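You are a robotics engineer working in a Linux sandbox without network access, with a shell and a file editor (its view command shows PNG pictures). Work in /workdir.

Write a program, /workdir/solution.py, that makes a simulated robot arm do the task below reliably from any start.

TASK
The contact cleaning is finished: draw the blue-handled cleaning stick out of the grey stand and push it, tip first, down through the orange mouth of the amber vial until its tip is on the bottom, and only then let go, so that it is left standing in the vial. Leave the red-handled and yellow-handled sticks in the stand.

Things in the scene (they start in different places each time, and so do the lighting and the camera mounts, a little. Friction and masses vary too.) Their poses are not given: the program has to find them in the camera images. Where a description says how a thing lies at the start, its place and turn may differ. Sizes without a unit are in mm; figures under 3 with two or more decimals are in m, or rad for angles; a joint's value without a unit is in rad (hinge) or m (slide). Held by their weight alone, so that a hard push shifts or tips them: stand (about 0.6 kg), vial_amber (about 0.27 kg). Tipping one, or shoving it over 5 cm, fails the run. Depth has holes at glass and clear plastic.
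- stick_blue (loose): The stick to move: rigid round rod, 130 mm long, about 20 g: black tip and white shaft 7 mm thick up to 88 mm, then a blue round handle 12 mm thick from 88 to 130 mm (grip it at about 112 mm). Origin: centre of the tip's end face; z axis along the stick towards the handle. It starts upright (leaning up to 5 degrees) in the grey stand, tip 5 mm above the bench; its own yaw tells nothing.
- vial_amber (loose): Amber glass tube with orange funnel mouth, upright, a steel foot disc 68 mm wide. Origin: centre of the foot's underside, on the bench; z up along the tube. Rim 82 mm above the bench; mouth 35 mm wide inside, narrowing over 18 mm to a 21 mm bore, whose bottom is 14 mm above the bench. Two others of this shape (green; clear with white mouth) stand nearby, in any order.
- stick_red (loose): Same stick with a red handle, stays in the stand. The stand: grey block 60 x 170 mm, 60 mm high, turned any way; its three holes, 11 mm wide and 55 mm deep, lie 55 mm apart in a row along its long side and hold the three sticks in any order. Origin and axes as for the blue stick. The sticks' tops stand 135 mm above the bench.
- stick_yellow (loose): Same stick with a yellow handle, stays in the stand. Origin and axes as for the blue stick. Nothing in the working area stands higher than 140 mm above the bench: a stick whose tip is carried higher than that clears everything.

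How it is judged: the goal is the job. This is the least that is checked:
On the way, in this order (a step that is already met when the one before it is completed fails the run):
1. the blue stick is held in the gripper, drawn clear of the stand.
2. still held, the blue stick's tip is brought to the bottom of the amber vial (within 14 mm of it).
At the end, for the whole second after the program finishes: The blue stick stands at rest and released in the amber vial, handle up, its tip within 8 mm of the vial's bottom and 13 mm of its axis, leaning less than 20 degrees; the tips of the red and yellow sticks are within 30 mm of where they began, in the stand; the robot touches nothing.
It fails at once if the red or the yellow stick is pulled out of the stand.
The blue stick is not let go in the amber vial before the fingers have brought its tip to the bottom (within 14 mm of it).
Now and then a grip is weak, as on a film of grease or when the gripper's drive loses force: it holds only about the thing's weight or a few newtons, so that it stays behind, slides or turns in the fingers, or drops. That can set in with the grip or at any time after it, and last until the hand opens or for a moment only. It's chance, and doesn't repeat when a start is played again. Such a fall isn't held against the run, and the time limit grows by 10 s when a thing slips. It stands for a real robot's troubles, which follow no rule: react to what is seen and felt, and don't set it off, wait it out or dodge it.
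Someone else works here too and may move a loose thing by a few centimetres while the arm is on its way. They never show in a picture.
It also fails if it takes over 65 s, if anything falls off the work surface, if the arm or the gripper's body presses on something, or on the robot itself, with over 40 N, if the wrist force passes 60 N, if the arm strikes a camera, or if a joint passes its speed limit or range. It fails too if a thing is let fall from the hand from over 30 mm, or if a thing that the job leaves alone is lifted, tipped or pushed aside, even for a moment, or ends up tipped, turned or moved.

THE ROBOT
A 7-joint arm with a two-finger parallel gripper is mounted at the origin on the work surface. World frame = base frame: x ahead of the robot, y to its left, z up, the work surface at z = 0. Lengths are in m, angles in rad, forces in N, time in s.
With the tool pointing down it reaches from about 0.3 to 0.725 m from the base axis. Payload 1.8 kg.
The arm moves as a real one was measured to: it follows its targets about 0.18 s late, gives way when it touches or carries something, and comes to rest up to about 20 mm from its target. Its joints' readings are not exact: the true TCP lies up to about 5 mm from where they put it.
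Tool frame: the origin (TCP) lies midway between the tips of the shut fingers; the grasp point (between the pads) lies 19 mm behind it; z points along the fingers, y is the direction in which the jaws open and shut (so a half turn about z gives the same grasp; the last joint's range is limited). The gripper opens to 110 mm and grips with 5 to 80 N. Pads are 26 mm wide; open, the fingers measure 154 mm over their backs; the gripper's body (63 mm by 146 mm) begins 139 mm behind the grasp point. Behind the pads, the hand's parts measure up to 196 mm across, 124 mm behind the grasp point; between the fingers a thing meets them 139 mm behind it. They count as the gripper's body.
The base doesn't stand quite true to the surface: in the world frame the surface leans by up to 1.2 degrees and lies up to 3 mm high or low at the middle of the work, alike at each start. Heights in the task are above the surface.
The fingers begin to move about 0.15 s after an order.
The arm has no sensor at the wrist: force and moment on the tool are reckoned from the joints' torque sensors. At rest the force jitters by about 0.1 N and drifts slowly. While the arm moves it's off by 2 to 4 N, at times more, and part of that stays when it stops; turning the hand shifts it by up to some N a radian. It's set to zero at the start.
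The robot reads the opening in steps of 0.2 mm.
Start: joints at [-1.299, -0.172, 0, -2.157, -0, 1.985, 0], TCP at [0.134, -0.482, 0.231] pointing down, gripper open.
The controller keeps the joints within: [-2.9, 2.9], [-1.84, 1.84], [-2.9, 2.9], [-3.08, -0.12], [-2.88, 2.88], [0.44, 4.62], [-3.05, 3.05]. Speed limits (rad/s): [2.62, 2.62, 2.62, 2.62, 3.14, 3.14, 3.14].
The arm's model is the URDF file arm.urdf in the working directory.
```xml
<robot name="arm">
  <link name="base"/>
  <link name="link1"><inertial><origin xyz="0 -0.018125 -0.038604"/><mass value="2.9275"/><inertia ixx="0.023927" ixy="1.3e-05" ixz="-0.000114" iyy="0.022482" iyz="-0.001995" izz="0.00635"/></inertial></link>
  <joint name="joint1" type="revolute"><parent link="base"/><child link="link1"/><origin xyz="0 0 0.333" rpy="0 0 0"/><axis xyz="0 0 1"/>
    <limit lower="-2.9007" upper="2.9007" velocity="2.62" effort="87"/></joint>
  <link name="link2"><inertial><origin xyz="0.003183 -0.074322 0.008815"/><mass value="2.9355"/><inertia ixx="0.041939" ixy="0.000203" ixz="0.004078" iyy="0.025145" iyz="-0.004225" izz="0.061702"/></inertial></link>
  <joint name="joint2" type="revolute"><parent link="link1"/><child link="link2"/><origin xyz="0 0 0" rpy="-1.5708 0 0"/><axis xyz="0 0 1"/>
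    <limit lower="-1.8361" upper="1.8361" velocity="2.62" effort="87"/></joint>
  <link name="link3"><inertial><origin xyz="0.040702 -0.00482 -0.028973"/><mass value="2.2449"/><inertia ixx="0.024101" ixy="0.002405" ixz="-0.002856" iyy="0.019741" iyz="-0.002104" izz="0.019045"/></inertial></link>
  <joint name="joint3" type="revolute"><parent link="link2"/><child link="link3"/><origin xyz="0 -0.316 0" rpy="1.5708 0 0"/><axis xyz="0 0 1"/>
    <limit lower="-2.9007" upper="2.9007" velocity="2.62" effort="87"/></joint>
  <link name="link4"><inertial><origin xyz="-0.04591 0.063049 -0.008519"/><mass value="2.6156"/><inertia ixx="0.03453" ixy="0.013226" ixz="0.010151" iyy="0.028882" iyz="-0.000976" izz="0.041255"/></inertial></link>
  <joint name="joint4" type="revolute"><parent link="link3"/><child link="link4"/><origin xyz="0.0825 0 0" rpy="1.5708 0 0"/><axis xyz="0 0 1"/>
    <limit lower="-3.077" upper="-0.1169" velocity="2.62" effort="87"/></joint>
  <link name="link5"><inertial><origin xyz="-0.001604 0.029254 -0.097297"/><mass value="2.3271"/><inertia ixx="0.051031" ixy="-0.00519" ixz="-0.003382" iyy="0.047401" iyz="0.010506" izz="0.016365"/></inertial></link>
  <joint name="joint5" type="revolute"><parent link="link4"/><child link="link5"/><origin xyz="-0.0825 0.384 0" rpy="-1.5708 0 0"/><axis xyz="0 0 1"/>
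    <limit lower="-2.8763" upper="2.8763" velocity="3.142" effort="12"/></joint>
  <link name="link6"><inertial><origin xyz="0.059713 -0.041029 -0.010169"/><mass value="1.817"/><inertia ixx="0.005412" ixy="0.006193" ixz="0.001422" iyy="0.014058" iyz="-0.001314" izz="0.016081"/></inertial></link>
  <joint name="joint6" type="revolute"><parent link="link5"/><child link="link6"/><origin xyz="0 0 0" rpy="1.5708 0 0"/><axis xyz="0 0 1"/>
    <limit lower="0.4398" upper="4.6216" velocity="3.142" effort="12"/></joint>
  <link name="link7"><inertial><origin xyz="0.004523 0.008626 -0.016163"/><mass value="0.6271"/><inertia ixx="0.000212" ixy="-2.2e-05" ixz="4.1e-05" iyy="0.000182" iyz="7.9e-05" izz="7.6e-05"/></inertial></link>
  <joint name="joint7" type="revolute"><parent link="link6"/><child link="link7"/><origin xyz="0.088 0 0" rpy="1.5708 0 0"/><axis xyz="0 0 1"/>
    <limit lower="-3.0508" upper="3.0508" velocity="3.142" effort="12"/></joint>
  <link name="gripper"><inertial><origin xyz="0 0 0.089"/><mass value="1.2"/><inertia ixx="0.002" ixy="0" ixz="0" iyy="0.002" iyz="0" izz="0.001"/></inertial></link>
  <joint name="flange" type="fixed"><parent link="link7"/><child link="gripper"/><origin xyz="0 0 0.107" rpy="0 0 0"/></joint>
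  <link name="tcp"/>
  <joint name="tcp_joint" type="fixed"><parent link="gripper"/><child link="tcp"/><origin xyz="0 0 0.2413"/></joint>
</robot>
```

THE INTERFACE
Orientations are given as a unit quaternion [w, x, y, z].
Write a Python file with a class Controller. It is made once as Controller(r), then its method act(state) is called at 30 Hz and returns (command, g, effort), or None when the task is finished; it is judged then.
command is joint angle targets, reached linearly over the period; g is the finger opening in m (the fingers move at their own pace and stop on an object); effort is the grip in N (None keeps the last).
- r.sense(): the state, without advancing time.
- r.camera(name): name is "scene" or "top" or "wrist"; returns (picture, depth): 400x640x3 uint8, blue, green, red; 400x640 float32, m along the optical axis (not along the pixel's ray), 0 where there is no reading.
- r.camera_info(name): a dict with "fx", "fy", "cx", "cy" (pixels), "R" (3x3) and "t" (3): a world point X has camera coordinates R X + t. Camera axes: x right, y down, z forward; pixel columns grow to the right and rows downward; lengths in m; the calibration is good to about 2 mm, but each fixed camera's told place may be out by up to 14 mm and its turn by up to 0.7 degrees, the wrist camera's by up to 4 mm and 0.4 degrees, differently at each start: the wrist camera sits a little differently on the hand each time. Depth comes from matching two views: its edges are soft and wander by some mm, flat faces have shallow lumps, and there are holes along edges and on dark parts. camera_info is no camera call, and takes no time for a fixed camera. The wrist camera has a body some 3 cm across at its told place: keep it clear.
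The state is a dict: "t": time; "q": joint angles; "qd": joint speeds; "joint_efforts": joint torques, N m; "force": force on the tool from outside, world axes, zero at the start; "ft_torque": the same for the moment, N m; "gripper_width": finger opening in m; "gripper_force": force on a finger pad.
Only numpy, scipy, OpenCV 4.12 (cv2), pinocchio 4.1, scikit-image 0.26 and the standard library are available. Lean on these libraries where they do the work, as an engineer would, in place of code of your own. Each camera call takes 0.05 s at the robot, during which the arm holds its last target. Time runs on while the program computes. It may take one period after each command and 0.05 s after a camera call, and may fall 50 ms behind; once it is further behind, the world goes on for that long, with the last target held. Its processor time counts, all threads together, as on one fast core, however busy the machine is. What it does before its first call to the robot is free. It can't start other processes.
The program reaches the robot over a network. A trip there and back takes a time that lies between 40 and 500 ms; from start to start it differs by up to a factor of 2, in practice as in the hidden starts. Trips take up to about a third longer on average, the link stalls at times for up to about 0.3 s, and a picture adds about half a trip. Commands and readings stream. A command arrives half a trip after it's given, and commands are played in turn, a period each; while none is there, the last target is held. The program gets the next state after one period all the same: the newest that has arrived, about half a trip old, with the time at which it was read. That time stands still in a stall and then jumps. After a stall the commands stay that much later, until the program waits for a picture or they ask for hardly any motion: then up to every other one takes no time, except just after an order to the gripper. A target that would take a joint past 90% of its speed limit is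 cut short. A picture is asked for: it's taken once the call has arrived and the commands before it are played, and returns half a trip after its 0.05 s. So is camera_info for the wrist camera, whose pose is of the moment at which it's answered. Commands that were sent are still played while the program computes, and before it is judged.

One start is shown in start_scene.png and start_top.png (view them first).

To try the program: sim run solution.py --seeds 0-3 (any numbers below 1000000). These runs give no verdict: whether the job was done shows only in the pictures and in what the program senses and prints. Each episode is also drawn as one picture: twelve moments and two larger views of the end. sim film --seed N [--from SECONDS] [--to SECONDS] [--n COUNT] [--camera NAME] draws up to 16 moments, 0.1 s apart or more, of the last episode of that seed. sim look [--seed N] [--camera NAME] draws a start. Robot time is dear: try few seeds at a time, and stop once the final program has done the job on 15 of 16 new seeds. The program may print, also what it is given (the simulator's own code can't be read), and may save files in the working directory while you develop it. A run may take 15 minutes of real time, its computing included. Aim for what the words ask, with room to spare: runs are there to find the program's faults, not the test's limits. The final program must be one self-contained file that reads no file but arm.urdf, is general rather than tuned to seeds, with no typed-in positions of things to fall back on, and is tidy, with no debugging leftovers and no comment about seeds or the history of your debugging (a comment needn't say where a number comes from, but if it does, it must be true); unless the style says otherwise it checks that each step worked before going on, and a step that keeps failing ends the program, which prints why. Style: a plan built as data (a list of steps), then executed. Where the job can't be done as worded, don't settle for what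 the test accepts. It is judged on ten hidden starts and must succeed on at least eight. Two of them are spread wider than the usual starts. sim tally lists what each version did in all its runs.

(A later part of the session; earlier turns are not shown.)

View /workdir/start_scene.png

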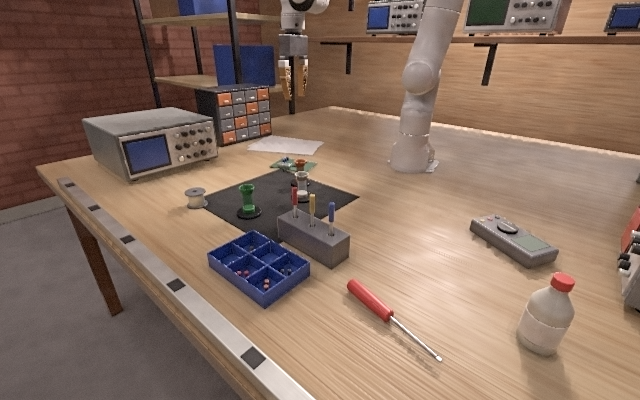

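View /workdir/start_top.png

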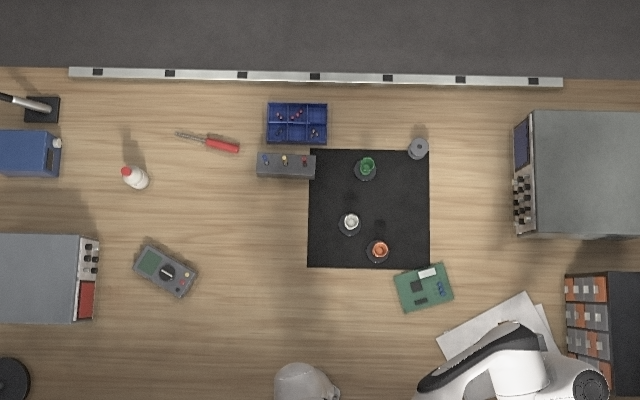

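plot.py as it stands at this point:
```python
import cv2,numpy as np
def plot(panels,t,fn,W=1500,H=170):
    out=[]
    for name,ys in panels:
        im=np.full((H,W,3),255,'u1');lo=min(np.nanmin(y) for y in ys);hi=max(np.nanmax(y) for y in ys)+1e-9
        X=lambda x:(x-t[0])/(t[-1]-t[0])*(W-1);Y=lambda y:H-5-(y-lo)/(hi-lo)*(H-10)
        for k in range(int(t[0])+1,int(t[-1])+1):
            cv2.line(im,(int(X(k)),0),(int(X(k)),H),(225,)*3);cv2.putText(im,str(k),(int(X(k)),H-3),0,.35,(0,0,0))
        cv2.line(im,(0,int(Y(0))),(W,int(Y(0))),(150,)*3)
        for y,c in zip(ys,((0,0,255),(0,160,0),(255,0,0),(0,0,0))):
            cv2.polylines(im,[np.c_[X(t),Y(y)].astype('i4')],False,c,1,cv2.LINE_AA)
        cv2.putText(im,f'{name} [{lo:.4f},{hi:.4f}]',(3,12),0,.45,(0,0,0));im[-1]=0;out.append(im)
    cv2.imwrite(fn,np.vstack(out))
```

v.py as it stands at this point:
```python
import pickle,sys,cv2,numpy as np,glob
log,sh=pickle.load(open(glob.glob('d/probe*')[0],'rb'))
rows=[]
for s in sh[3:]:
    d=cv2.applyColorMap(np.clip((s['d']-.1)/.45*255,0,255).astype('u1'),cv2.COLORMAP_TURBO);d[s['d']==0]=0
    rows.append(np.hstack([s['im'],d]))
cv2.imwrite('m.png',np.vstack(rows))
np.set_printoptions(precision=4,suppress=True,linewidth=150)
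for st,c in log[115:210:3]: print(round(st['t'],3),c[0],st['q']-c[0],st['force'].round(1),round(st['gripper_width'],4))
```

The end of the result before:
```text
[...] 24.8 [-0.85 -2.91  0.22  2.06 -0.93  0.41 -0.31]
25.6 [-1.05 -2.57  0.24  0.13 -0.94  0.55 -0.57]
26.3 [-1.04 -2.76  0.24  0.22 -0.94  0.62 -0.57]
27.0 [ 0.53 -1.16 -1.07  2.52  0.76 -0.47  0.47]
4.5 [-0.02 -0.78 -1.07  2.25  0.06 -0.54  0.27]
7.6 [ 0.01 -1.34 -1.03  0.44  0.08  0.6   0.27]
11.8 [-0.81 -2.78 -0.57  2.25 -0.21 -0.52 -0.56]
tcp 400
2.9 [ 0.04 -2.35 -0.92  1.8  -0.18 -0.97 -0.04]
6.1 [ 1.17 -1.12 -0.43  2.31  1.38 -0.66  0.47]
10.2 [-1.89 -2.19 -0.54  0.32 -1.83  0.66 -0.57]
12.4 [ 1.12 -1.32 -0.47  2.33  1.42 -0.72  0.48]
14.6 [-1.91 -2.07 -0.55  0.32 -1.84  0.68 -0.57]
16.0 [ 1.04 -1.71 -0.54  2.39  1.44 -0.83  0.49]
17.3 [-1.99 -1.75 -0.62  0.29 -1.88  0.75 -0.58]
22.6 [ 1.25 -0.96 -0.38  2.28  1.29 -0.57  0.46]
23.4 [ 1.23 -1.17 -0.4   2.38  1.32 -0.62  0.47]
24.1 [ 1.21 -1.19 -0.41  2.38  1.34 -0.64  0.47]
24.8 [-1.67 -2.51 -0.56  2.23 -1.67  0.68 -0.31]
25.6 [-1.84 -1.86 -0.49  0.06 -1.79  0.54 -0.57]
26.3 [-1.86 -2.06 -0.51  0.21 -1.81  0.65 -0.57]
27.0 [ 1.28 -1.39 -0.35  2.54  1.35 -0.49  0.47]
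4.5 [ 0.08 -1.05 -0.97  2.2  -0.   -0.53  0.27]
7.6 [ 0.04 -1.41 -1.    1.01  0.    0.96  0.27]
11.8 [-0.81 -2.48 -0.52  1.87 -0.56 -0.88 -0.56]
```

```bash
cd /workdir; cat > fit3.py <<'E'
import pickle,numpy as np,glob
exec(open('probe.py').read().split('class Controller')[0])
from scipy.optimize import least_squares
from scipy.interpolate import UnivariateSpline
from scipy.signal import savgol_filter
from plot import plot
FL=M.getFrameId('gripper')
def load(L):
    t=np.array([s['t'] for s,c in L]);q=np.array([s['q'] for s,c in L]);c=np.array([c[0] for s,c in L]);qd=np.array([s['qd'] for s,c in L])
    n=np.arange(len(t))/30;off=t-n
    from scipy.ndimage import median_filter
    tc=n+median_filter(off,15)
    qi=np.array([np.interp(tc,t,x) for x in qd.T]).T
    qdd=savgol_filter(qi,5,2,deriv=1,delta=1/30,axis=0)
    J=np.array([pin.computeFrameJacobian(M,D,x,FL,pin.LOCAL_WORLD_ALIGNED).copy() for x in q])
    g=np.array([pin.computeGeneralizedGravity(M,D,x).copy() for x in q])
    dyn=np.array([pin.rnea(M,D,a,b,d).copy() for a,b,d in zip(q,qd,qdd)])-g
    return dict(t=t,tc=tc,q=q,qd=qd,c=c,qdd=qdd,J=J,g=g,dyn=dyn)
S=[load(pickle.load(open('d/id.pkl','rb'))),load(pickle.load(open(glob.glob('d/probe*')[0],'rb'))[0])]
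def tau(p,s,k):
    Kq,Dq,fc,b,arm,fl=p[:42].reshape(6,7);kx,kr,dx,dr,m=p[42:47];d=p[47+k]
    e=np.array([np.interp(s['t']-d,s['tc'],x) for x in s['c'].T]).T-s['q'];J=s['J']
    w=np.einsum('nij,nj->ni',J,e)*([kx]*3+[kr]*3)-np.einsum('nij,nj->ni',J,s['qd'])*([dx]*3+[dr]*3)
    w[:,2]-=m*9.81
    return np.einsum('nij,ni->nj',J,w)+Kq*e-Dq*s['qd']-s['dyn']-arm*s['qdd']-b,(fc+fl*np.abs(s['g']))*np.sign(s['qd'])
p0=np.r_[40,30,50,25,35,25,10,4,6,5,5,3,2,1,[.7]*7,[0]*7,[.2]*7,[0]*7,400,15,37,2,0,.2,.2]
def res(p):
    o=[]
    for k,s in enumerate(S):
        a,f=tau(p,s,k);o.append(((a-f)*(np.abs(s['qd'])>.01)).ravel())
    o.append((p[:7]-p0[:7])/p0[:7]*np.r_[[W]*7]);o.append(p[35:42]*5)
    return np.concatenate(o)
for W in(300,):
    r=least_squares(res,p0,x_scale=np.abs(p0)+.1,loss='soft_l1',f_scale=.2);p=r.x
    print(p[:42].reshape(6,7),p[42:],r.cost)
for k,s in enumerate(S):
    a,f=tau(p,s,k);f=f*(np.abs(s['qd'])>.01)
    plot([(f'j{j+1}',[a[:,j],f[:,j]]) for j in range(7)],s['t'],f'm{k}.png',H=120)
import cv2;cv2.imwrite('m.png',np.vstack([cv2.imread(f'm{k}.png') for k in(0,1)]))
E
python3 fit3.py
```

View /workdir/m.png

```text
[[39.9987 30.0001 49.9995 24.9997 34.9997 24.9999 10.    ]
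 [ 4.4399  5.8376  6.063   5.3629  2.9182  2.0585  0.9322]
 [ 0.8565  0.9251  0.6385  1.1305  0.8094  0.5351  0.4515]
 [-0.3014 -0.2608 -0.415  -0.1939 -0.1264 -0.2394 -0.054 ]
 [ 0.1291  0.1572  0.1242  0.1073  0.0997  0.0871  0.0377]
 [-0.      0.0088 -0.0082 -0.0033  0.0111  0.0023  0.    ]] [400.0647  11.1685  34.9418   1.4704   0.3141   0.2179   0.1772] 6.905244432058481
```

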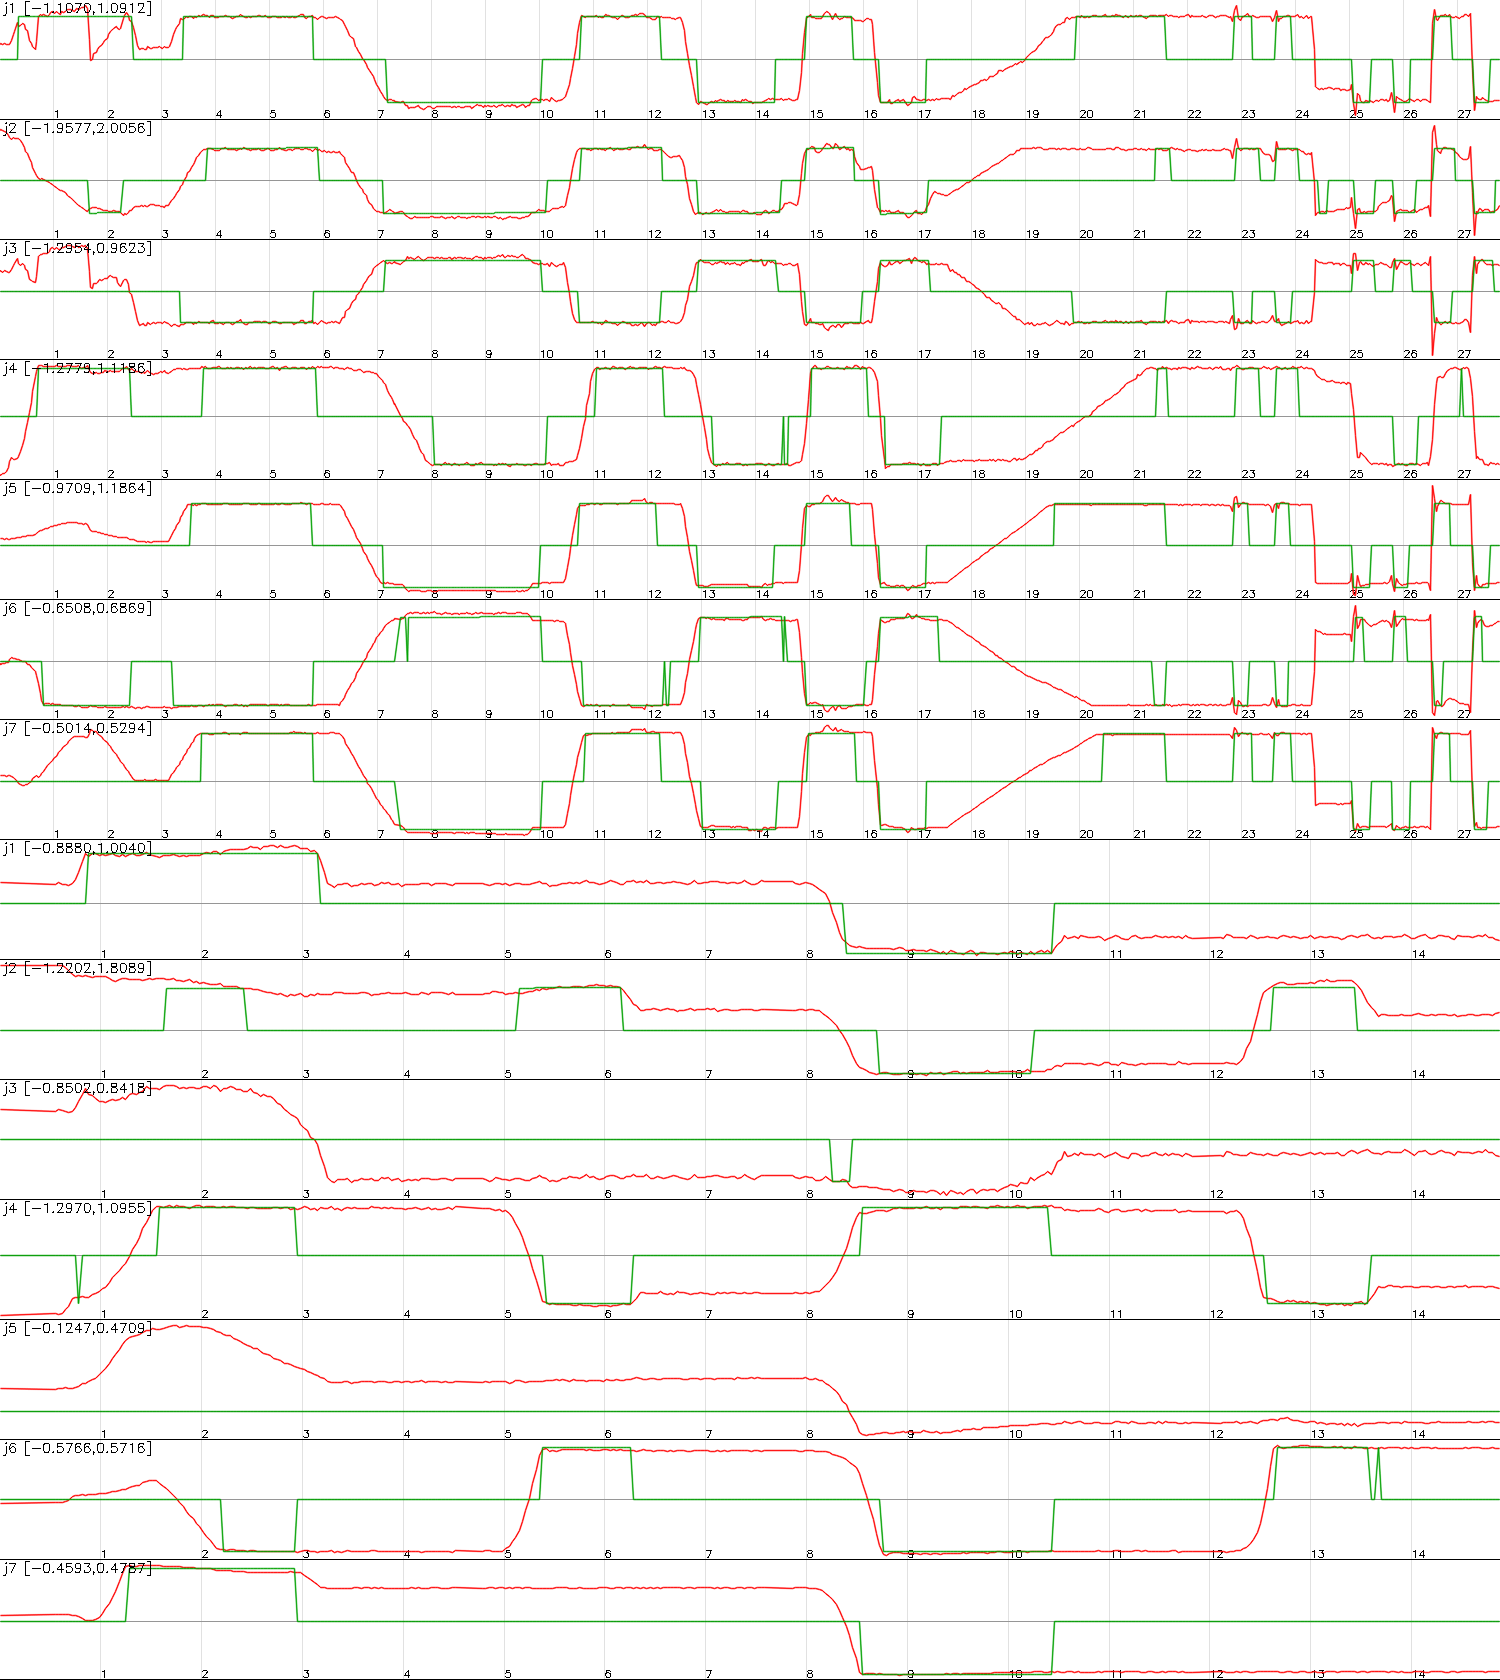

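```bash
cd /workdir; cat > v.py <<'E'
import pickle,sys,cv2,numpy as np,glob
log,sh=pickle.load(open(glob.glob('d/probe*')[0],'rb'))
def cloud(s):
    i=s['i'];v,u=np.mgrid[:400,:640];d=s['d'];P=np.dstack([(u-i['cx'])/i['fx']*d,(v-i['cy'])/i['fy']*d,d]);return (P-i['t'])@i['R']
rows=[]
for k,(x,y,w,h) in((0,(210,130,213,133)),(1,(200,120,213,133)),(4,(190,100,240,150)),(6,(410,80,128,80)),(2,(160,200,320,200))):
    s=sh[k];z=cloud(s)[...,2]
    d=cv2.applyColorMap(np.clip((z+.02-(.18 if k==2 else 0))/.17*255,0,255).astype('u1'),cv2.COLORMAP_TURBO);d[s['d']==0]=0
    rows.append(np.hstack([cv2.resize(a[y:y+h,x:x+w],(640,400),interpolation=0) for a in(s['im'],d)]))
cv2.imwrite('m.png',np.vstack(rows))
E
python3 v.py
```

View /workdir/m.png

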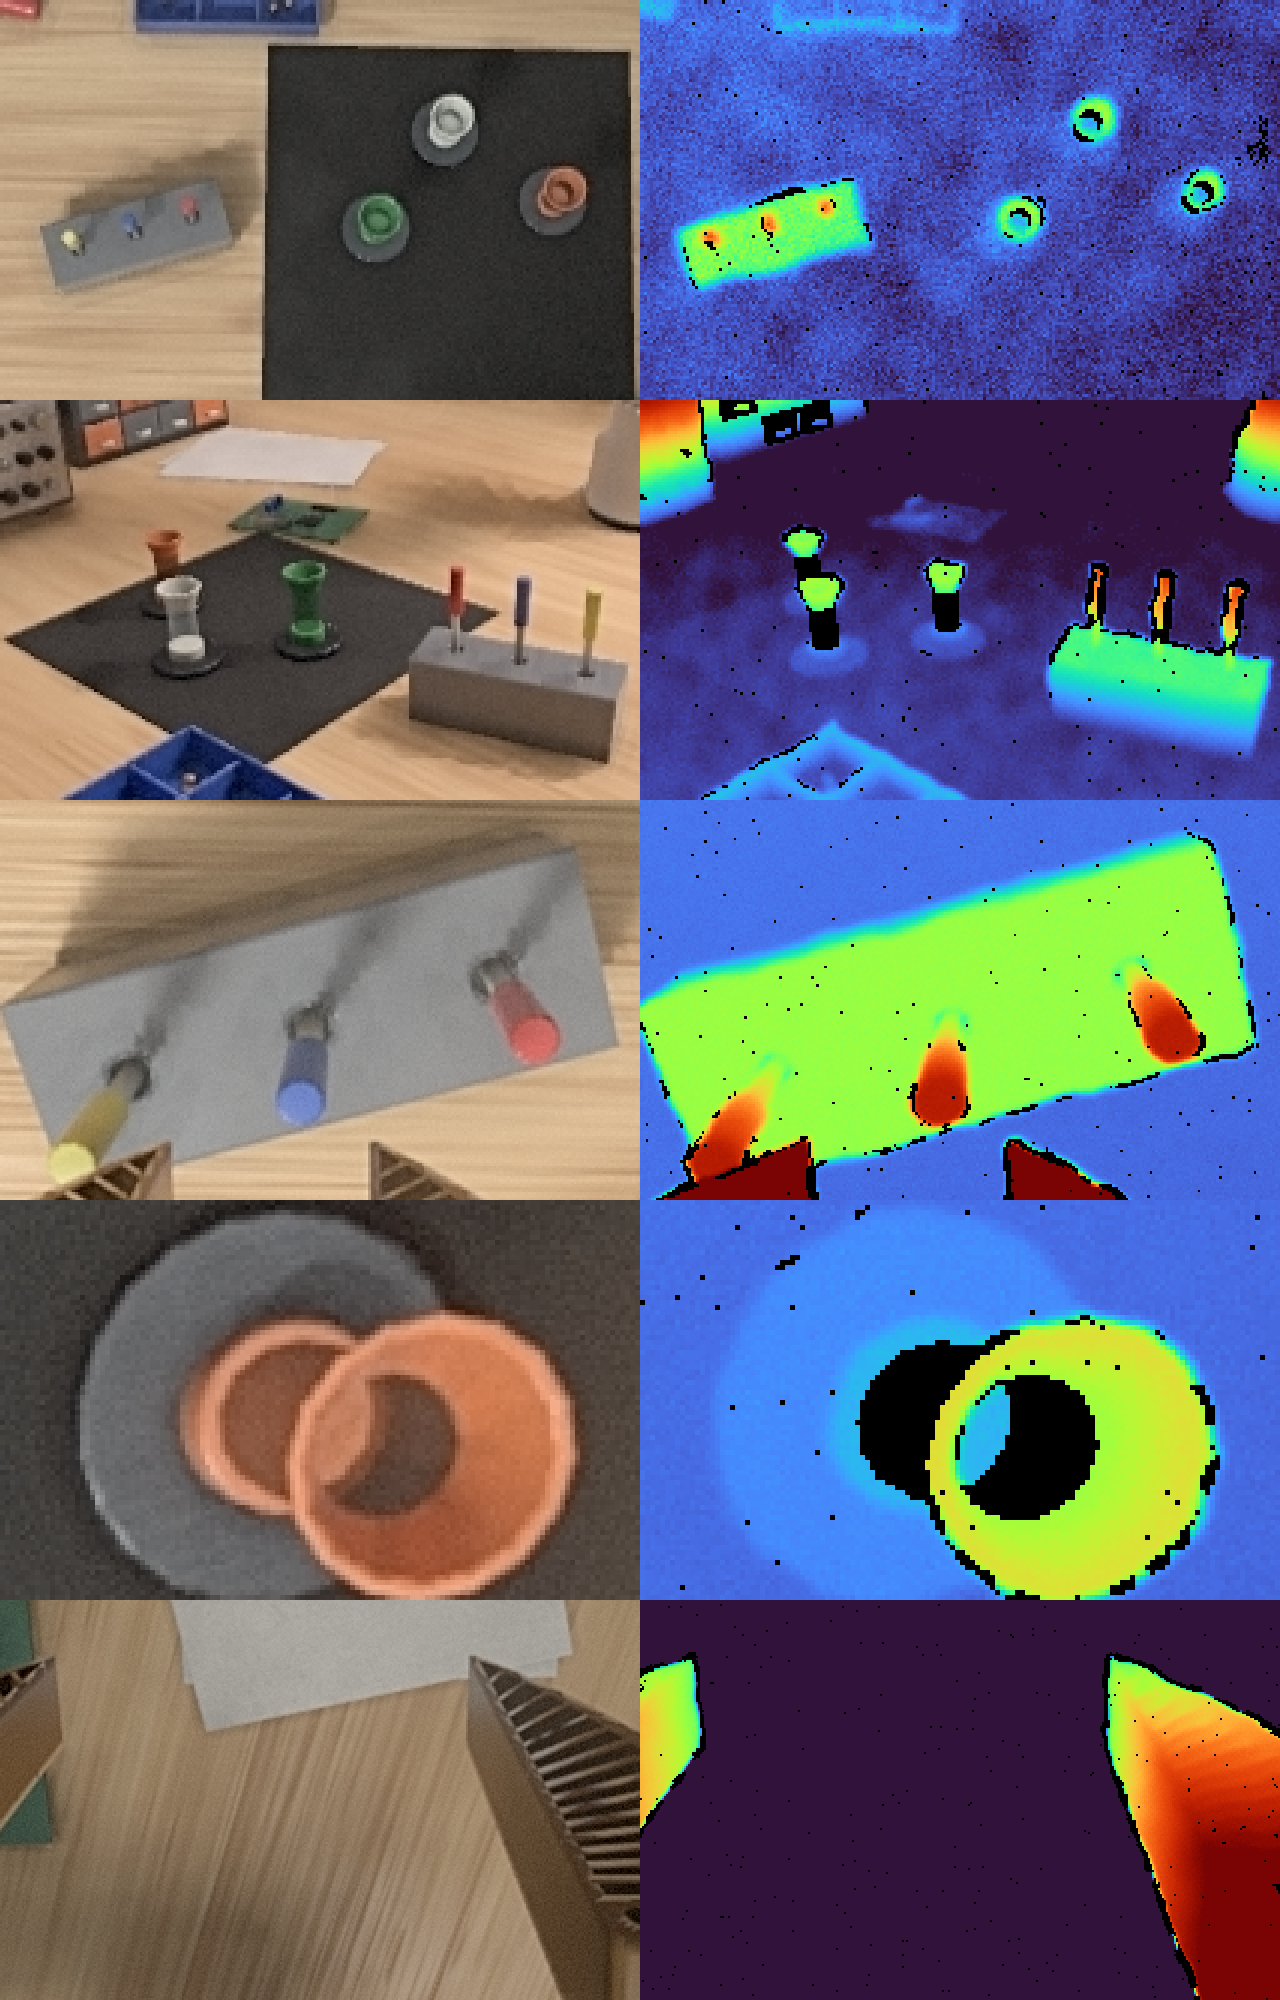

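```bash
cd /workdir; cat > v2.py <<'E'
import pickle,sys,cv2,numpy as np,glob
exec(open('probe.py').read().split('class Controller')[0])
log,sh=pickle.load(open(glob.glob('d/probe*')[0],'rb'))
def cloud(s):
    i=s['i'];v,u=np.mgrid[:400,:640];d=s['d'];P=np.dstack([(u-i['cx'])/i['fx']*d,(v-i['cy'])/i['fy']*d,d]);return (P-i['t'])@i['R']
rows=[]
for k in(2,3,4):
    s=sh[k];T=fk(s['st']['q']);P=(cloud(s)-T[:3,3])@T[:3,:3]*1000
    m=cv2.erode(((s['d']>0)&(P[...,2]<15)|(cv2.medianBlur(s['d'],5)<.24)&(s['d']==0)).astype('u1'),np.ones((5,5)))>0;m&=s['d']>0
    p=P[m];c=s['im'][m];print(s['st']['gripper_width'])
    a=np.full((600,1500,3),255,'u1')
    def put(x,y,cc,sel=slice(None)):
        x=x[sel].astype(int);y=y[sel].astype(int);ok=(x>=0)&(x<1500)&(y>=0)&(y<600);a[y[ok],x[ok]]=cc[sel][ok]
    for g in range(0,1500,40):a[:,g]=220
    for g in range(0,600,40):a[g]=220
    put(400+p[:,1]*4,560+p[:,2]*4,c);put(920+p[:,0]*4,560+p[:,2]*4,c)
    put(1240+p[:,1]*3,120+p[:,0]*4,c,(p[:,2]>-25)&(p[:,2]<-15));put(1240+p[:,1]*3,360+p[:,0]*4,c,(p[:,2]>-60)&(p[:,2]<-50))
    rows.append(a)
cv2.imwrite('m.png',np.vstack(rows))
E
python3 v2.py
```

View /workdir/m.png

```text
0.110608
0.09990399999999999
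0.039917
```

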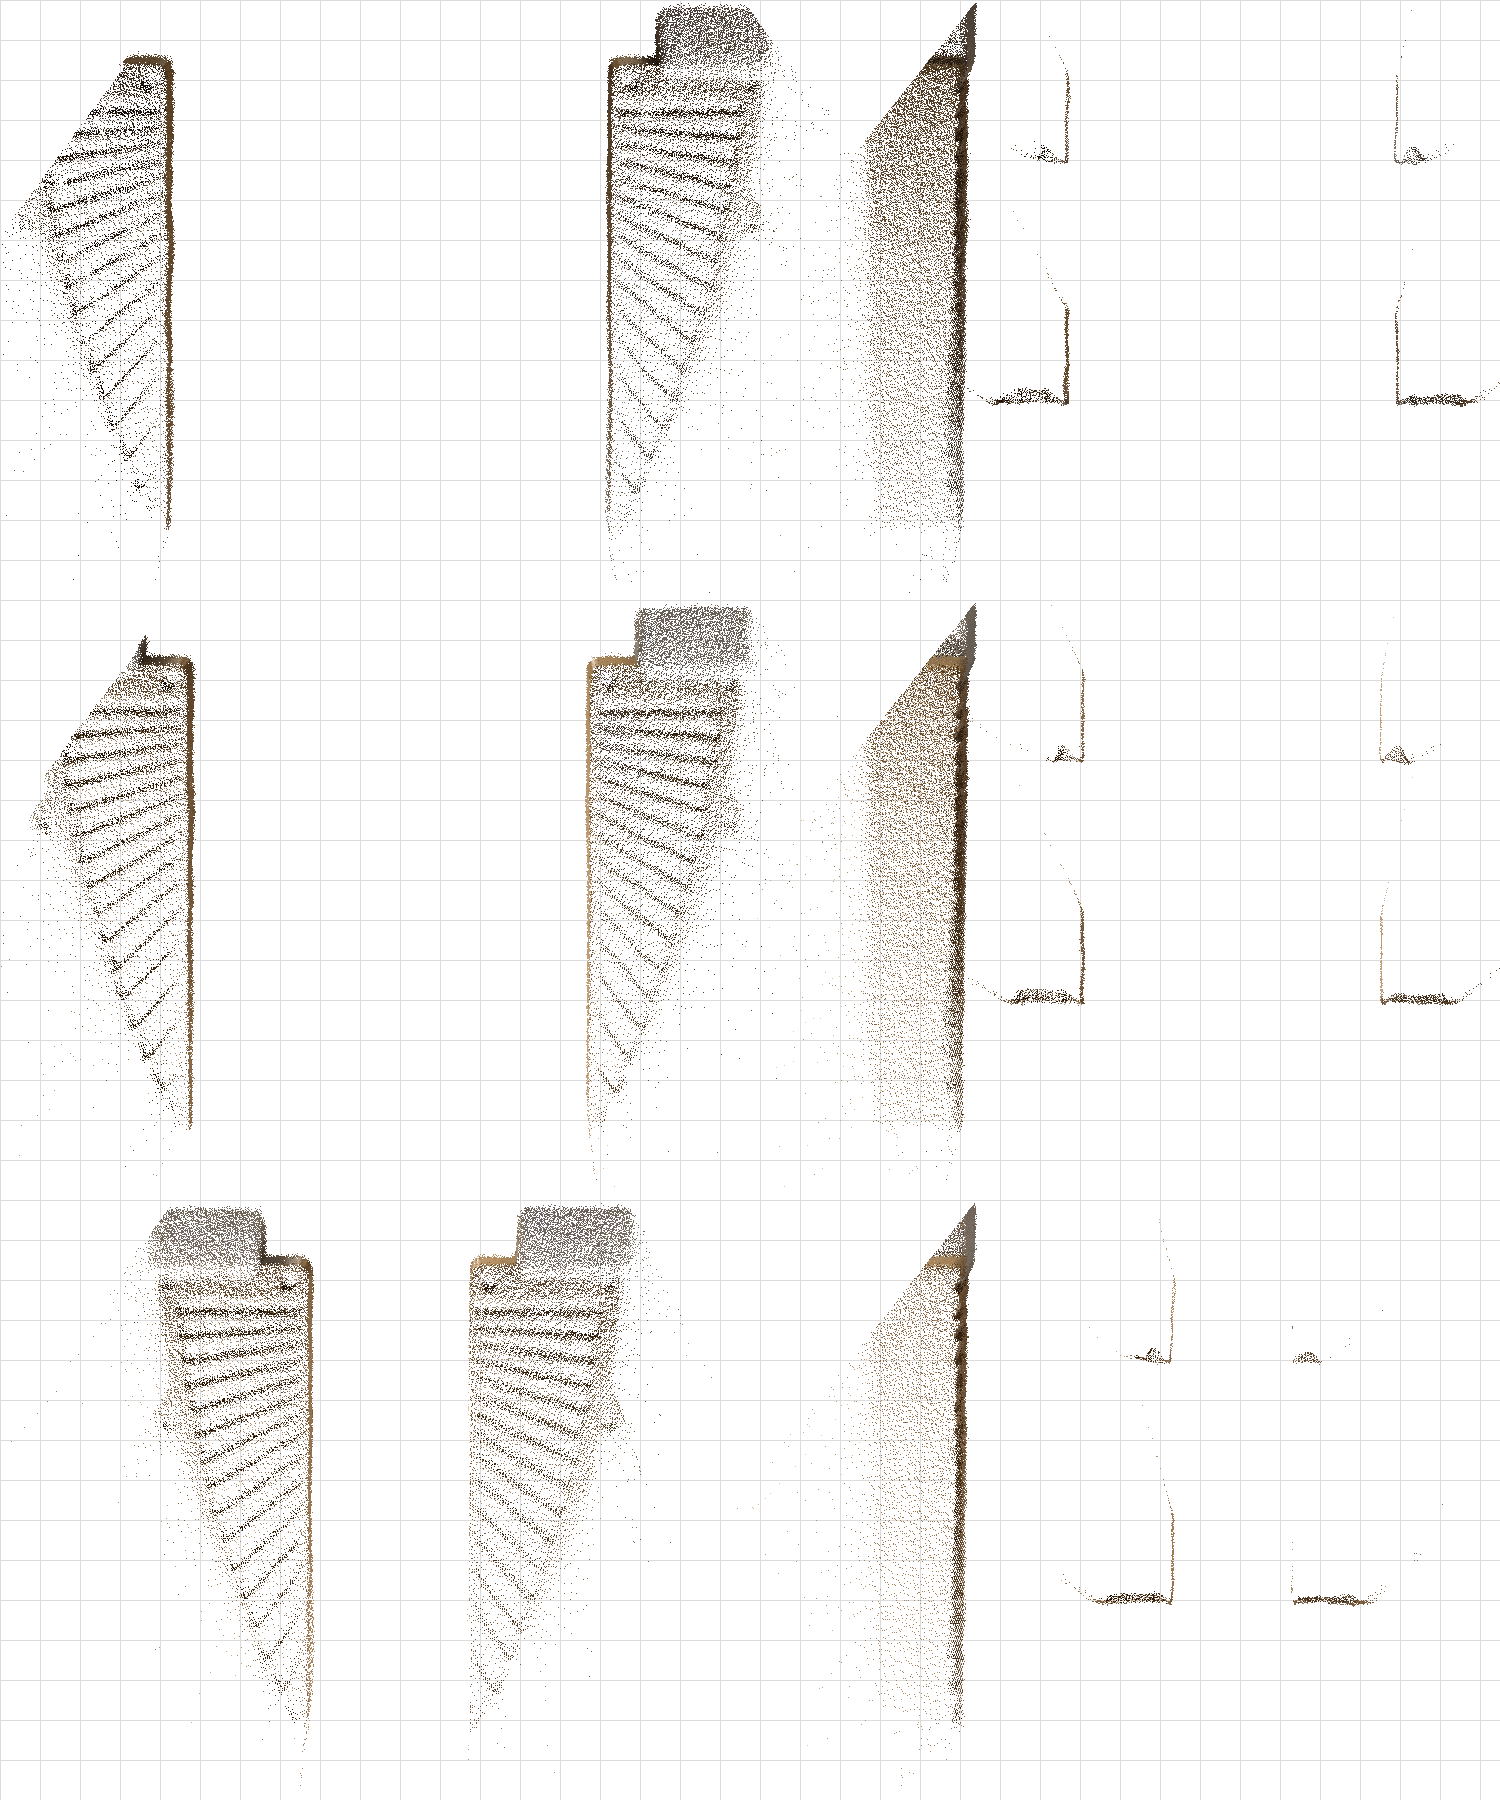

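```bash
cd /workdir; cat > motion.py <<'E'
import collections

import cv2
import numpy as np
import pinocchio as pin
from scipy.optimize import least_squares

DT = 1 / 30
UP = np.array([0.0, 0.0, 1.0])


def unit(v):
    return v / np.linalg.norm(v)


def frame(z, x):
    """Rotation with the given z axis and its x axis as near to x as can be."""
    z = unit(z)
    x = unit(x - z * (x @ z))
    return np.column_stack([x, np.cross(z, x), z])


def blend(a, b, u):
    """Pose on the straight way from a to b."""
    turn = pin.exp3(u * pin.log3(b.rotation @ a.rotation.T))
    return pin.SE3(turn @ a.rotation, (1 - u) * a.translation + u * b.translation)


def smooth(u):
    return u ** 3 * (10 - 15 * u + 6 * u * u)


class Arm:
    """Kinematics, and a servo that inverts the arm's measured impedance and friction."""

    K_JOINT = np.array([40, 30, 50, 25, 35, 25, 10.0])
    D_JOINT = np.array([4.4, 5.8, 6.0, 5.4, 2.9, 2.05, 0.93])
    K_FLANGE = np.array([400.0] * 3 + [11.2] * 3)
    D_FLANGE = np.array([35.0] * 3 + [1.5] * 3)
    ROTOR = np.array([0.13, 0.16, 0.12, 0.11, 0.10, 0.09, 0.04])
    FRICTION = np.array([0.86, 1.16, 0.63, 1.06, 0.81, 0.54, 0.45])
    BIAS = np.array([-0.30, -0.26, -0.415, -0.19, -0.13, -0.24, -0.054])
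    SAG_FORCE = 3.08
    LOW = np.array([-2.9, -1.84, -2.9, -3.08, -2.88, 0.44, -3.05])
    HIGH = np.array([2.9, 1.84, 2.9, -0.12, 2.88, 4.62, 3.05])
    IK_WEIGHT = np.array([1, 1, 0.15, 1, 1, 1, 1.0])

    def __init__(self):
        self.model = pin.buildModelFromUrdf("arm.urdf")
        self.data = self.model.createData()
        self.tcp = self.model.getFrameId("tcp")
        self.flange = self.model.getFrameId("gripper")
        self.state = self.ref = self.command = None
        self.sent = collections.deque(maxlen=20)
        self.forces = collections.deque(maxlen=20)
        self.trim = np.zeros(7)
        self.opening, self.effort = 0.1, 40.0

    def observe(self, state):
        self.state = state
        self.q = np.array(state["q"])
        self.forces.append(np.array(state["force"]))
        if self.ref is None:
            self.ref = self.q.copy()

    def fk(self, q):
        pin.framesForwardKinematics(self.model, self.data, q)
        return self.data.oMf[self.tcp].copy()

    def jacobian(self, q, link):
        return pin.computeFrameJacobian(self.model, self.data, q, link, pin.LOCAL_WORLD_ALIGNED)

    def ik(self, pose, q):
        """Joint angles for the pose, found from q; None when it is out of reach."""
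        for _ in range(60):
            now = self.fk(q)
            error = np.r_[pose.translation - now.translation, pin.log3(pose.rotation @ now.rotation.T)]
            if np.abs(error).max() < 1e-6:
                return q
            jac = self.jacobian(q, self.tcp)
            weighted = jac * self.IK_WEIGHT
            step = weighted.T @ np.linalg.solve(weighted @ jac.T + 1e-6 * np.eye(6), error)
            q = np.clip(q + step / max(1, np.abs(step).max() / 0.3), self.LOW + 0.08, self.HIGH - 0.08)
        return None

    @property
    def pose(self):
        return self.fk(self.q)

    def lag_error(self):
        """Joint error across the path: against the nearest point of what was lately asked for."""
        past = np.array(self.sent)[:-3]
        if len(past) < 2:
            return np.zeros(7)
        a, span = past[:-1], np.diff(past, axis=0)
        u = np.clip(((self.q - a) * span).sum(1) / ((span ** 2).sum(1) + 1e-12), 0, 1)
        errors = a + u[:, None] * span - self.q
        return errors[np.argmin((errors ** 2).sum(1))]

    def drive(self, q, qd, qdd, error, gain):
        """The command that makes the arm pass q with speed qd and acceleration qdd."""
        jac = self.jacobian(q, self.flange)
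        stiffness = jac.T * self.K_FLANGE @ jac + np.diag(self.K_JOINT)
        damping = jac.T * self.D_FLANGE @ jac + np.diag(self.D_JOINT)
        inertial = pin.rnea(self.model, self.data, q, qd, qdd).copy() + self.ROTOR * qdd
        inertial -= pin.computeGeneralizedGravity(self.model, self.data, q)
        wanted = np.where(np.abs(qd) > 0.004, np.sign(qd), np.clip(qd / 0.004 + error / 0.0006, -1, 1))
        self.trim = np.clip(self.trim * (1 - 0.3 * DT) + gain * DT * stiffness @ error,
                            -0.6 * self.FRICTION, 0.6 * self.FRICTION)
        torque = (damping @ qd + inertial + 0.97 * self.FRICTION * wanted
                  + self.BIAS + self.SAG_FORCE * jac[2] + self.trim)
        self.ref = q
        self.sent.append(q)
        self.command = np.clip(q + np.linalg.solve(stiffness, torque), self.LOW + 0.01, self.HIGH - 0.01)
        return self.command, self.opening, self.effort

    def play(self, qs, gain=1.0):
        qs = np.array([self.ref, *qs, qs[-1]])
        for before, q, after in zip(qs, qs[1:], qs[2:]):
            yield self.drive(q, (after - before) / (2 * DT), (after - 2 * q + before) / DT ** 2, self.lag_error(), gain)

    def line(self, goal, duration):
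        start, q, qs = self.fk(self.ref), self.ref, []
        n = int(duration / DT)
        for k in range(1, n + 1):
            q = self.ik(blend(start, goal, smooth(k / n)), q)
            qs.append(q)
        yield from self.play(qs)

    def swing(self, goal):
        q0 = self.ref; q1 = self.ik(goal, q0)
        n = int(max(1, 1.5*np.abs(q1-q0).max()) / DT)
        yield from self.play([q0 + (q1 - q0) * smooth(k / n) for k in range(1, n + 1)])

    def settle(self, tolerance=0.0007, limit=1.5):
        zero = np.zeros(7)
        for k in range(int(limit / DT)):
            late = k >= 7
            error = self.ref - self.q if late else self.lag_error()
            now, goal = self.pose, self.fk(self.ref)
            miss = max(np.linalg.norm(now.act(p) - goal.act(p)) for p in (0 * UP, 0.09 * UP))
            if late and miss < tolerance and np.abs(self.state["qd"]).max() < 0.01:
                break
            yield self.drive(self.ref, zero, zero, error, 1.5)
        print('settle',k,round(miss*1e3,2),(self.ref-self.q).round(4),self.trim.round(2))
        yield self.drive(self.ref, zero, zero, zero, 0)

    def rest(self, duration):
        zero = np.zeros(7)
        for k in range(int(duration / DT)):
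            yield self.drive(self.ref, zero, zero, zero, 0)
E
cat > probe3.py <<'E'
exec(open('motion.py').read())
import pickle,os
np.set_printoptions(precision=4,suppress=True,linewidth=150)
def cloud(d,i):
    v,u=np.mgrid[:400,:640];P=np.dstack([(u-i['cx'])/i['fx']*d,(v-i['cy'])/i['fy']*d,d]);return (P-i['t'])@i['R']
class Controller:
    def __init__(s,r): s.r=r;s.a=Arm();s.g=s.run();s.log=[];s.shots=[]
    def act(s,st):
        s.a.observe(st)
        c=next(s.g,None)
        if c is not None:s.log.append((st,c,s.a.ref))
        return c
    def shot(s,n,tag=''):
        im,d=s.r.camera(n);i=s.r.camera_info(n);st=s.r.sense()
        s.shots.append(dict(n=n,im=im,d=d,i=i,st=st,tag=tag))
        return cv2.cvtColor(im,cv2.COLOR_BGR2HSV).astype(int),cloud(d,i),d>0
    def run(s):
        a=s.a
        h,P,ok=s.shot('top');s.shot('scene');_,W,okw=s.shot('wrist','start')
        w=(W-a.pose.translation)@a.pose.rotation;m=okw&(w[...,2]>-.06)&(w[...,2]<-.02)&(np.abs(w[...,0])<.005)
        dy=(np.median(w[m&(w[...,1]>0),1])+np.median(w[m&(w[...,1]<0),1]))/2;print('dy',dy)
        reg=ok&(P[...,0]>.3)&(P[...,0]<.72)&(np.abs(P[...,1])<.38)
        z=P[...,2]-np.median(P[reg,2])
        b=np.median(P[reg&(z>.075)&(h[...,0]>100)&(h[...,0]<130)&(h[...,1]>70)],0)
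        o=np.median(P[reg&(z>.055)&(z<.1)&(h[...,0]>4)&(h[...,0]<16)&(h[...,1]>120)],0)
        st=P[reg&(z>.045)&(z<.075)&(np.linalg.norm(P-b,axis=2)<.13)&(h[...,1]<60)][:,:2]
        x=np.r_[np.linalg.eigh(np.cov(st.T))[1][:,1],0];x*=-np.sign(x[1]);print(b,o,x)
        R=frame(-UP,x);a.opening=.05
        yield from a.swing(pin.SE3(R,np.r_[b[:2],.2]));yield from a.settle()
        for zz in(.155,.098):
            h,P,ok=s.shot('wrist','stick')
            m=ok&(h[...,0]>100)&(h[...,0]<130)&(h[...,1]>90)&(P[...,2]>.085)
            p=P[m];top=p[p[:,2]>np.percentile(p[:,2],90)-.003].mean(0);print('top',top)
            g=np.r_[np.median(p,0)[:2],zz]-dy*R[:,1]
            yield from a.line(pin.SE3(R,g),1.);yield from a.settle()
        s.shot('wrist','around')
        a.opening=0;yield from a.rest(.8);s.shot('wrist','closed');print(a.state)
        yield from a.line(pin.SE3(R,g+.15*UP),1.6);yield from a.settle()
        s.shot('wrist','lifted')
        yield from a.line(pin.SE3(R,np.r_[o[:2],.24]),1.6);yield from a.settle()
        for zz in(.19,.13):
            h,P,ok=s.shot('wrist','vial')
            m=ok&(h[...,0]>4)&(h[...,0]<16)&(h[...,1]>100)&(P[...,2]>.07)&(P[...,2]<.095)&(np.linalg.norm(P-o,axis=2)<.08)
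            c,r=cv2.minEnclosingCircle(P[m][:,:2].astype('f4'));print(c,r)
            g=np.r_[c,zz]-dy*R[:,1]
            yield from a.line(pin.SE3(R,g),1.);yield from a.settle()
        s.shot('wrist','in')
        q=a.ref;qs=[]
        for k in range(75):
            q=a.ik(pin.SE3(R,g-UP*k*.015/30),q);qs.append(q)
        yield from a.play(qs,0)
        yield from a.rest(.4)
        s.shot('wrist','bottom');s.shot('scene','bottom')
        a.ref=a.q.copy();yield from a.rest(.4)
        a.opening=.07;yield from a.rest(.8)
        yield from a.line(pin.SE3(R,np.r_[g[:2],.2]),1.2);yield from a.settle()
        s.shot('wrist','end');s.shot('top','end')
        pickle.dump((s.log,s.shots),open('d/p3_%d.pkl'%int(abs(b[0]*1e6)),'wb'))
E
sim run probe3.py --seeds 4-6; ls d
```

```text
seed 4: ran (23.37 s)
  peaks (forces smoothed over 0.04 s; joint_speed as a share of its limit): {'wrist_N': 9.34, 'joint_speed': 0.4}
  printed:
    dy -0.00016287745698043143
    [0.5351 0.0759 0.0961] [ 0.6524 -0.2421  0.0522] [-0.2815 -0.9595 -0.    ]
    settle 7 0.46 [-0.0003 -0.0005  0.0001  0.0001  0.0011  0.0002 -0.0009] [0.02 0.06 0.14 0.04 0.12 0.1  0.01]
    top [0.5397 0.0656 0.133 ]
    settle 9 0.66 [ 0.0008  0.0014 -0.0017  0.0006  0.0013  0.0014 -0.0005] [-0.02  0.04 -0.01  0.11  0.16  0.11  0.01]
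    top [0.5401 0.0654 0.1329]
    settle 7 0.63 [ 0.0002  0.001  -0.0005 -0.0003 -0.0004  0.002   0.0003] [-0.03 -0.03 -0.05  0.17  0.13  0.1   0.02]
    {'t': 7.9583, 'q': array([-0.1835,  0.1031,  0.3071, -2.1963, -0.0414,  2.2935,  2.0054]), 'qd': array([-0.0008, -0.0004,  0.0011, -0.0006, -0.0006, -0.0006, -0.0005]), 'joint_efforts': array([ -0.9882, -34.4199,  -0.0248,  22.6458,   0.3088,   2.0403,  -0.2022]), 'force': array([ 3.228 ,  1.2515, -0.0302]), 'ft_torque': array([ 0.099 , -0.7579, -0.1614]), 'gripper_force': 39.98842680011876, 'gripper_width': 0.00892}
    settle 7 0.37 [ 0.0002  0.     -0.0008  0.0008  0.0012 -0.0005 -0.0005] [-0.   -0.14 -0.06  0.12  0.16  0.09 -0.01]
    settle 19 0.66 [-0.0008  0.0019  0.0012  0.0029 -0.0002 -0.0006 -0.0004] [-0.    0.02  0.04  0.17  0.14  0.06  0.01]
    (0.6548241972923279, -0.2410966157913208) 0.020491646602749825
    settle 7 0.27 [-0.0003  0.0001  0.0003 -0.0002  0.0004  0.0008 -0.0001] [-0.05  0.06  0.05  0.18  0.12  0.09  0.01]
    (0.6547446250915527, -0.24093906581401825) 0.020793378353118896
    settle 7 0.41 [-0.0003  0.0004  0.0001  0.      0.0009  0.0009  0.0002] [-0.06  0.06  0.02  0.18  0.12  0.1   0.01]
    settle 7 0.39 [ 0.0001  0.0002 -0.0001  0.0008  0.0008 -0.0002 -0.0004] [-0.19  0.05  0.    0.08  0.14  0.05 -0.01]
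seed 5: ran (24.92 s)
  peaks (forces smoothed over 0.04 s; joint_speed as a share of its limit): {'wrist_N': 4.28, 'joint_speed': 0.54}
  printed:
    dy 0.0009230672322164089
    [0.4733 0.3246 0.099 ] [ 0.5861 -0.371   0.0556] [-0.067  -0.9978 -0.    ]
    settle 12 0.52 [-0.0005 -0.001   0.0006 -0.0002  0.      0.0001  0.0007] [ 0.11 -0.04  0.26  0.04  0.09  0.12  0.01]
    top [0.4672 0.3157 0.1357]
    settle 7 0.35 [ 0.0002  0.0001 -0.0012 -0.0003  0.0016  0.0013 -0.0003] [ 0.01 -0.02  0.06  0.1   0.14  0.12  0.01]
    top [0.468  0.3158 0.1355]
    settle 16 0.68 [ 0.0002  0.0012 -0.0002 -0.0004 -0.0003  0.002   0.0006] [ 0.01 -0.01  0.02  0.1   0.11  0.13  0.02]
    {'t': 8.85, 'q': array([ 0.147 ,  0.1755,  0.4563, -2.1155, -0.1011,  2.2701,  2.3   ]), 'qd': array([ 0.0012, -0.0001, -0.0001,  0.0004,  0.0002, -0.    ,  0.0003]), 'joint_efforts': array([  0.586 , -35.258 ,   3.327 ,  24.0072,   0.7389,   2.7465,  -0.1751]), 'force': array([ 0.8104, -1.1768,  0.1714]), 'ft_torque': array([-0.2973, -0.2951, -0.199 ]), 'gripper_force': 15.053402891171572, 'gripper_width': 0.009143}
    settle 7 0.67 [-0.0003 -0.0006 -0.0001  0.0009  0.0013 -0.0009 -0.0006] [ 0.05 -0.19  0.07  0.09  0.16  0.11 -0.01]
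    settle 25 0.46 [-0.0007  0.0017  0.0013  0.0021 -0.0006 -0.0005  0.0003] [0.06 0.1  0.11 0.18 0.12 0.04 0.01]
    (0.5769439935684204, -0.3644876778125763) 0.020459987223148346
    settle 7 0.3 [-0.0005 -0.0001  0.0002 -0.0006  0.001   0.001  -0.0005] [-0.    0.04  0.1   0.18  0.12  0.06  0.  ]
    (0.5759803056716919, -0.36556872725486755) 0.020251600071787834
    settle 7 0.45 [-0.0002  0.0008  0.0001  0.0005  0.0004  0.0008  0.0004] [-0.01  0.13  0.03  0.16  0.11  0.07  0.01]
    settle 7 0.38 [ 0.0002  0.0004 -0.0002  0.0013  0.0007 -0.0009 -0.0004] [-0.16  0.17 -0.01  0.01  0.13  0.03 -0.01]
seed 6: stopped at 0.72 s: the program stopped with an error, or used up its computing time (0.72 s)
  peaks (forces smoothed over 0.04 s; joint_speed as a share of its limit): {'wrist_N': 0.06, 'joint_speed': 0.0}
  printed:
    numpy/_core/fromnumeric.py:3860: RuntimeWarning: Mean of empty slice.
      return _methods._mean(a, axis=axis, dtype=dtype,
    numpy/_core/_methods.py:136: RuntimeWarning: invalid value encountered in divide
      ret = um.true_divide(
    numpy/lib/_function_base_impl.py:571: RuntimeWarning: Mean of empty slice.
      avg = a.mean(axis, **keepdims_kw)
    /workdir/probe3.py:27: RuntimeWarning: Degrees of freedom <= 0 for slice
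      x=np.r_[np.linalg.eigh(np.cov(st.T))[1][:,1],0];x*=-np.sign(x[1]);print(b,o,x)
    numpy/lib/_function_base_impl.py:2914: RuntimeWarning: divide by zero encountered in divide
      c *= np.true_divide(1, fact)
    numpy/lib/_function_base_impl.py:2914: RuntimeWarning: invalid value encountered in multiply
      c *= np.true_divide(1, fact)
    Traceback (most recent call last):
      File "/workdir/probe3.py", line 10, in act
        c=next(s.g,None)
      File "/workdir/probe3.py", line 29, in run
        yield from a.swing(pin.SE3(R,np.r_[b[:2],.2]));yield from a.settle()
        ^^^^^^^^^^^^^^^^^^^^^^^^^^^^^^^^^^^^^^^^^^^^^^
      File "<string>", line 132, in swing
    TypeError: unsupported operand type(s) for -: 'NoneType' and 'float'
    dy 0.0009545977143910062
    [nan nan nan] [ 0.5937 -0.1947  0.0659] [nan nan nan]
seed 4 drawn, picture: /workdir/pics/film_6_4.png
seed 5 drawn, picture: /workdir/pics/film_6_5.png
3 run
id.pkl
p3_473272.pkl
p3_535146.pkl
probe3563.pkl
```

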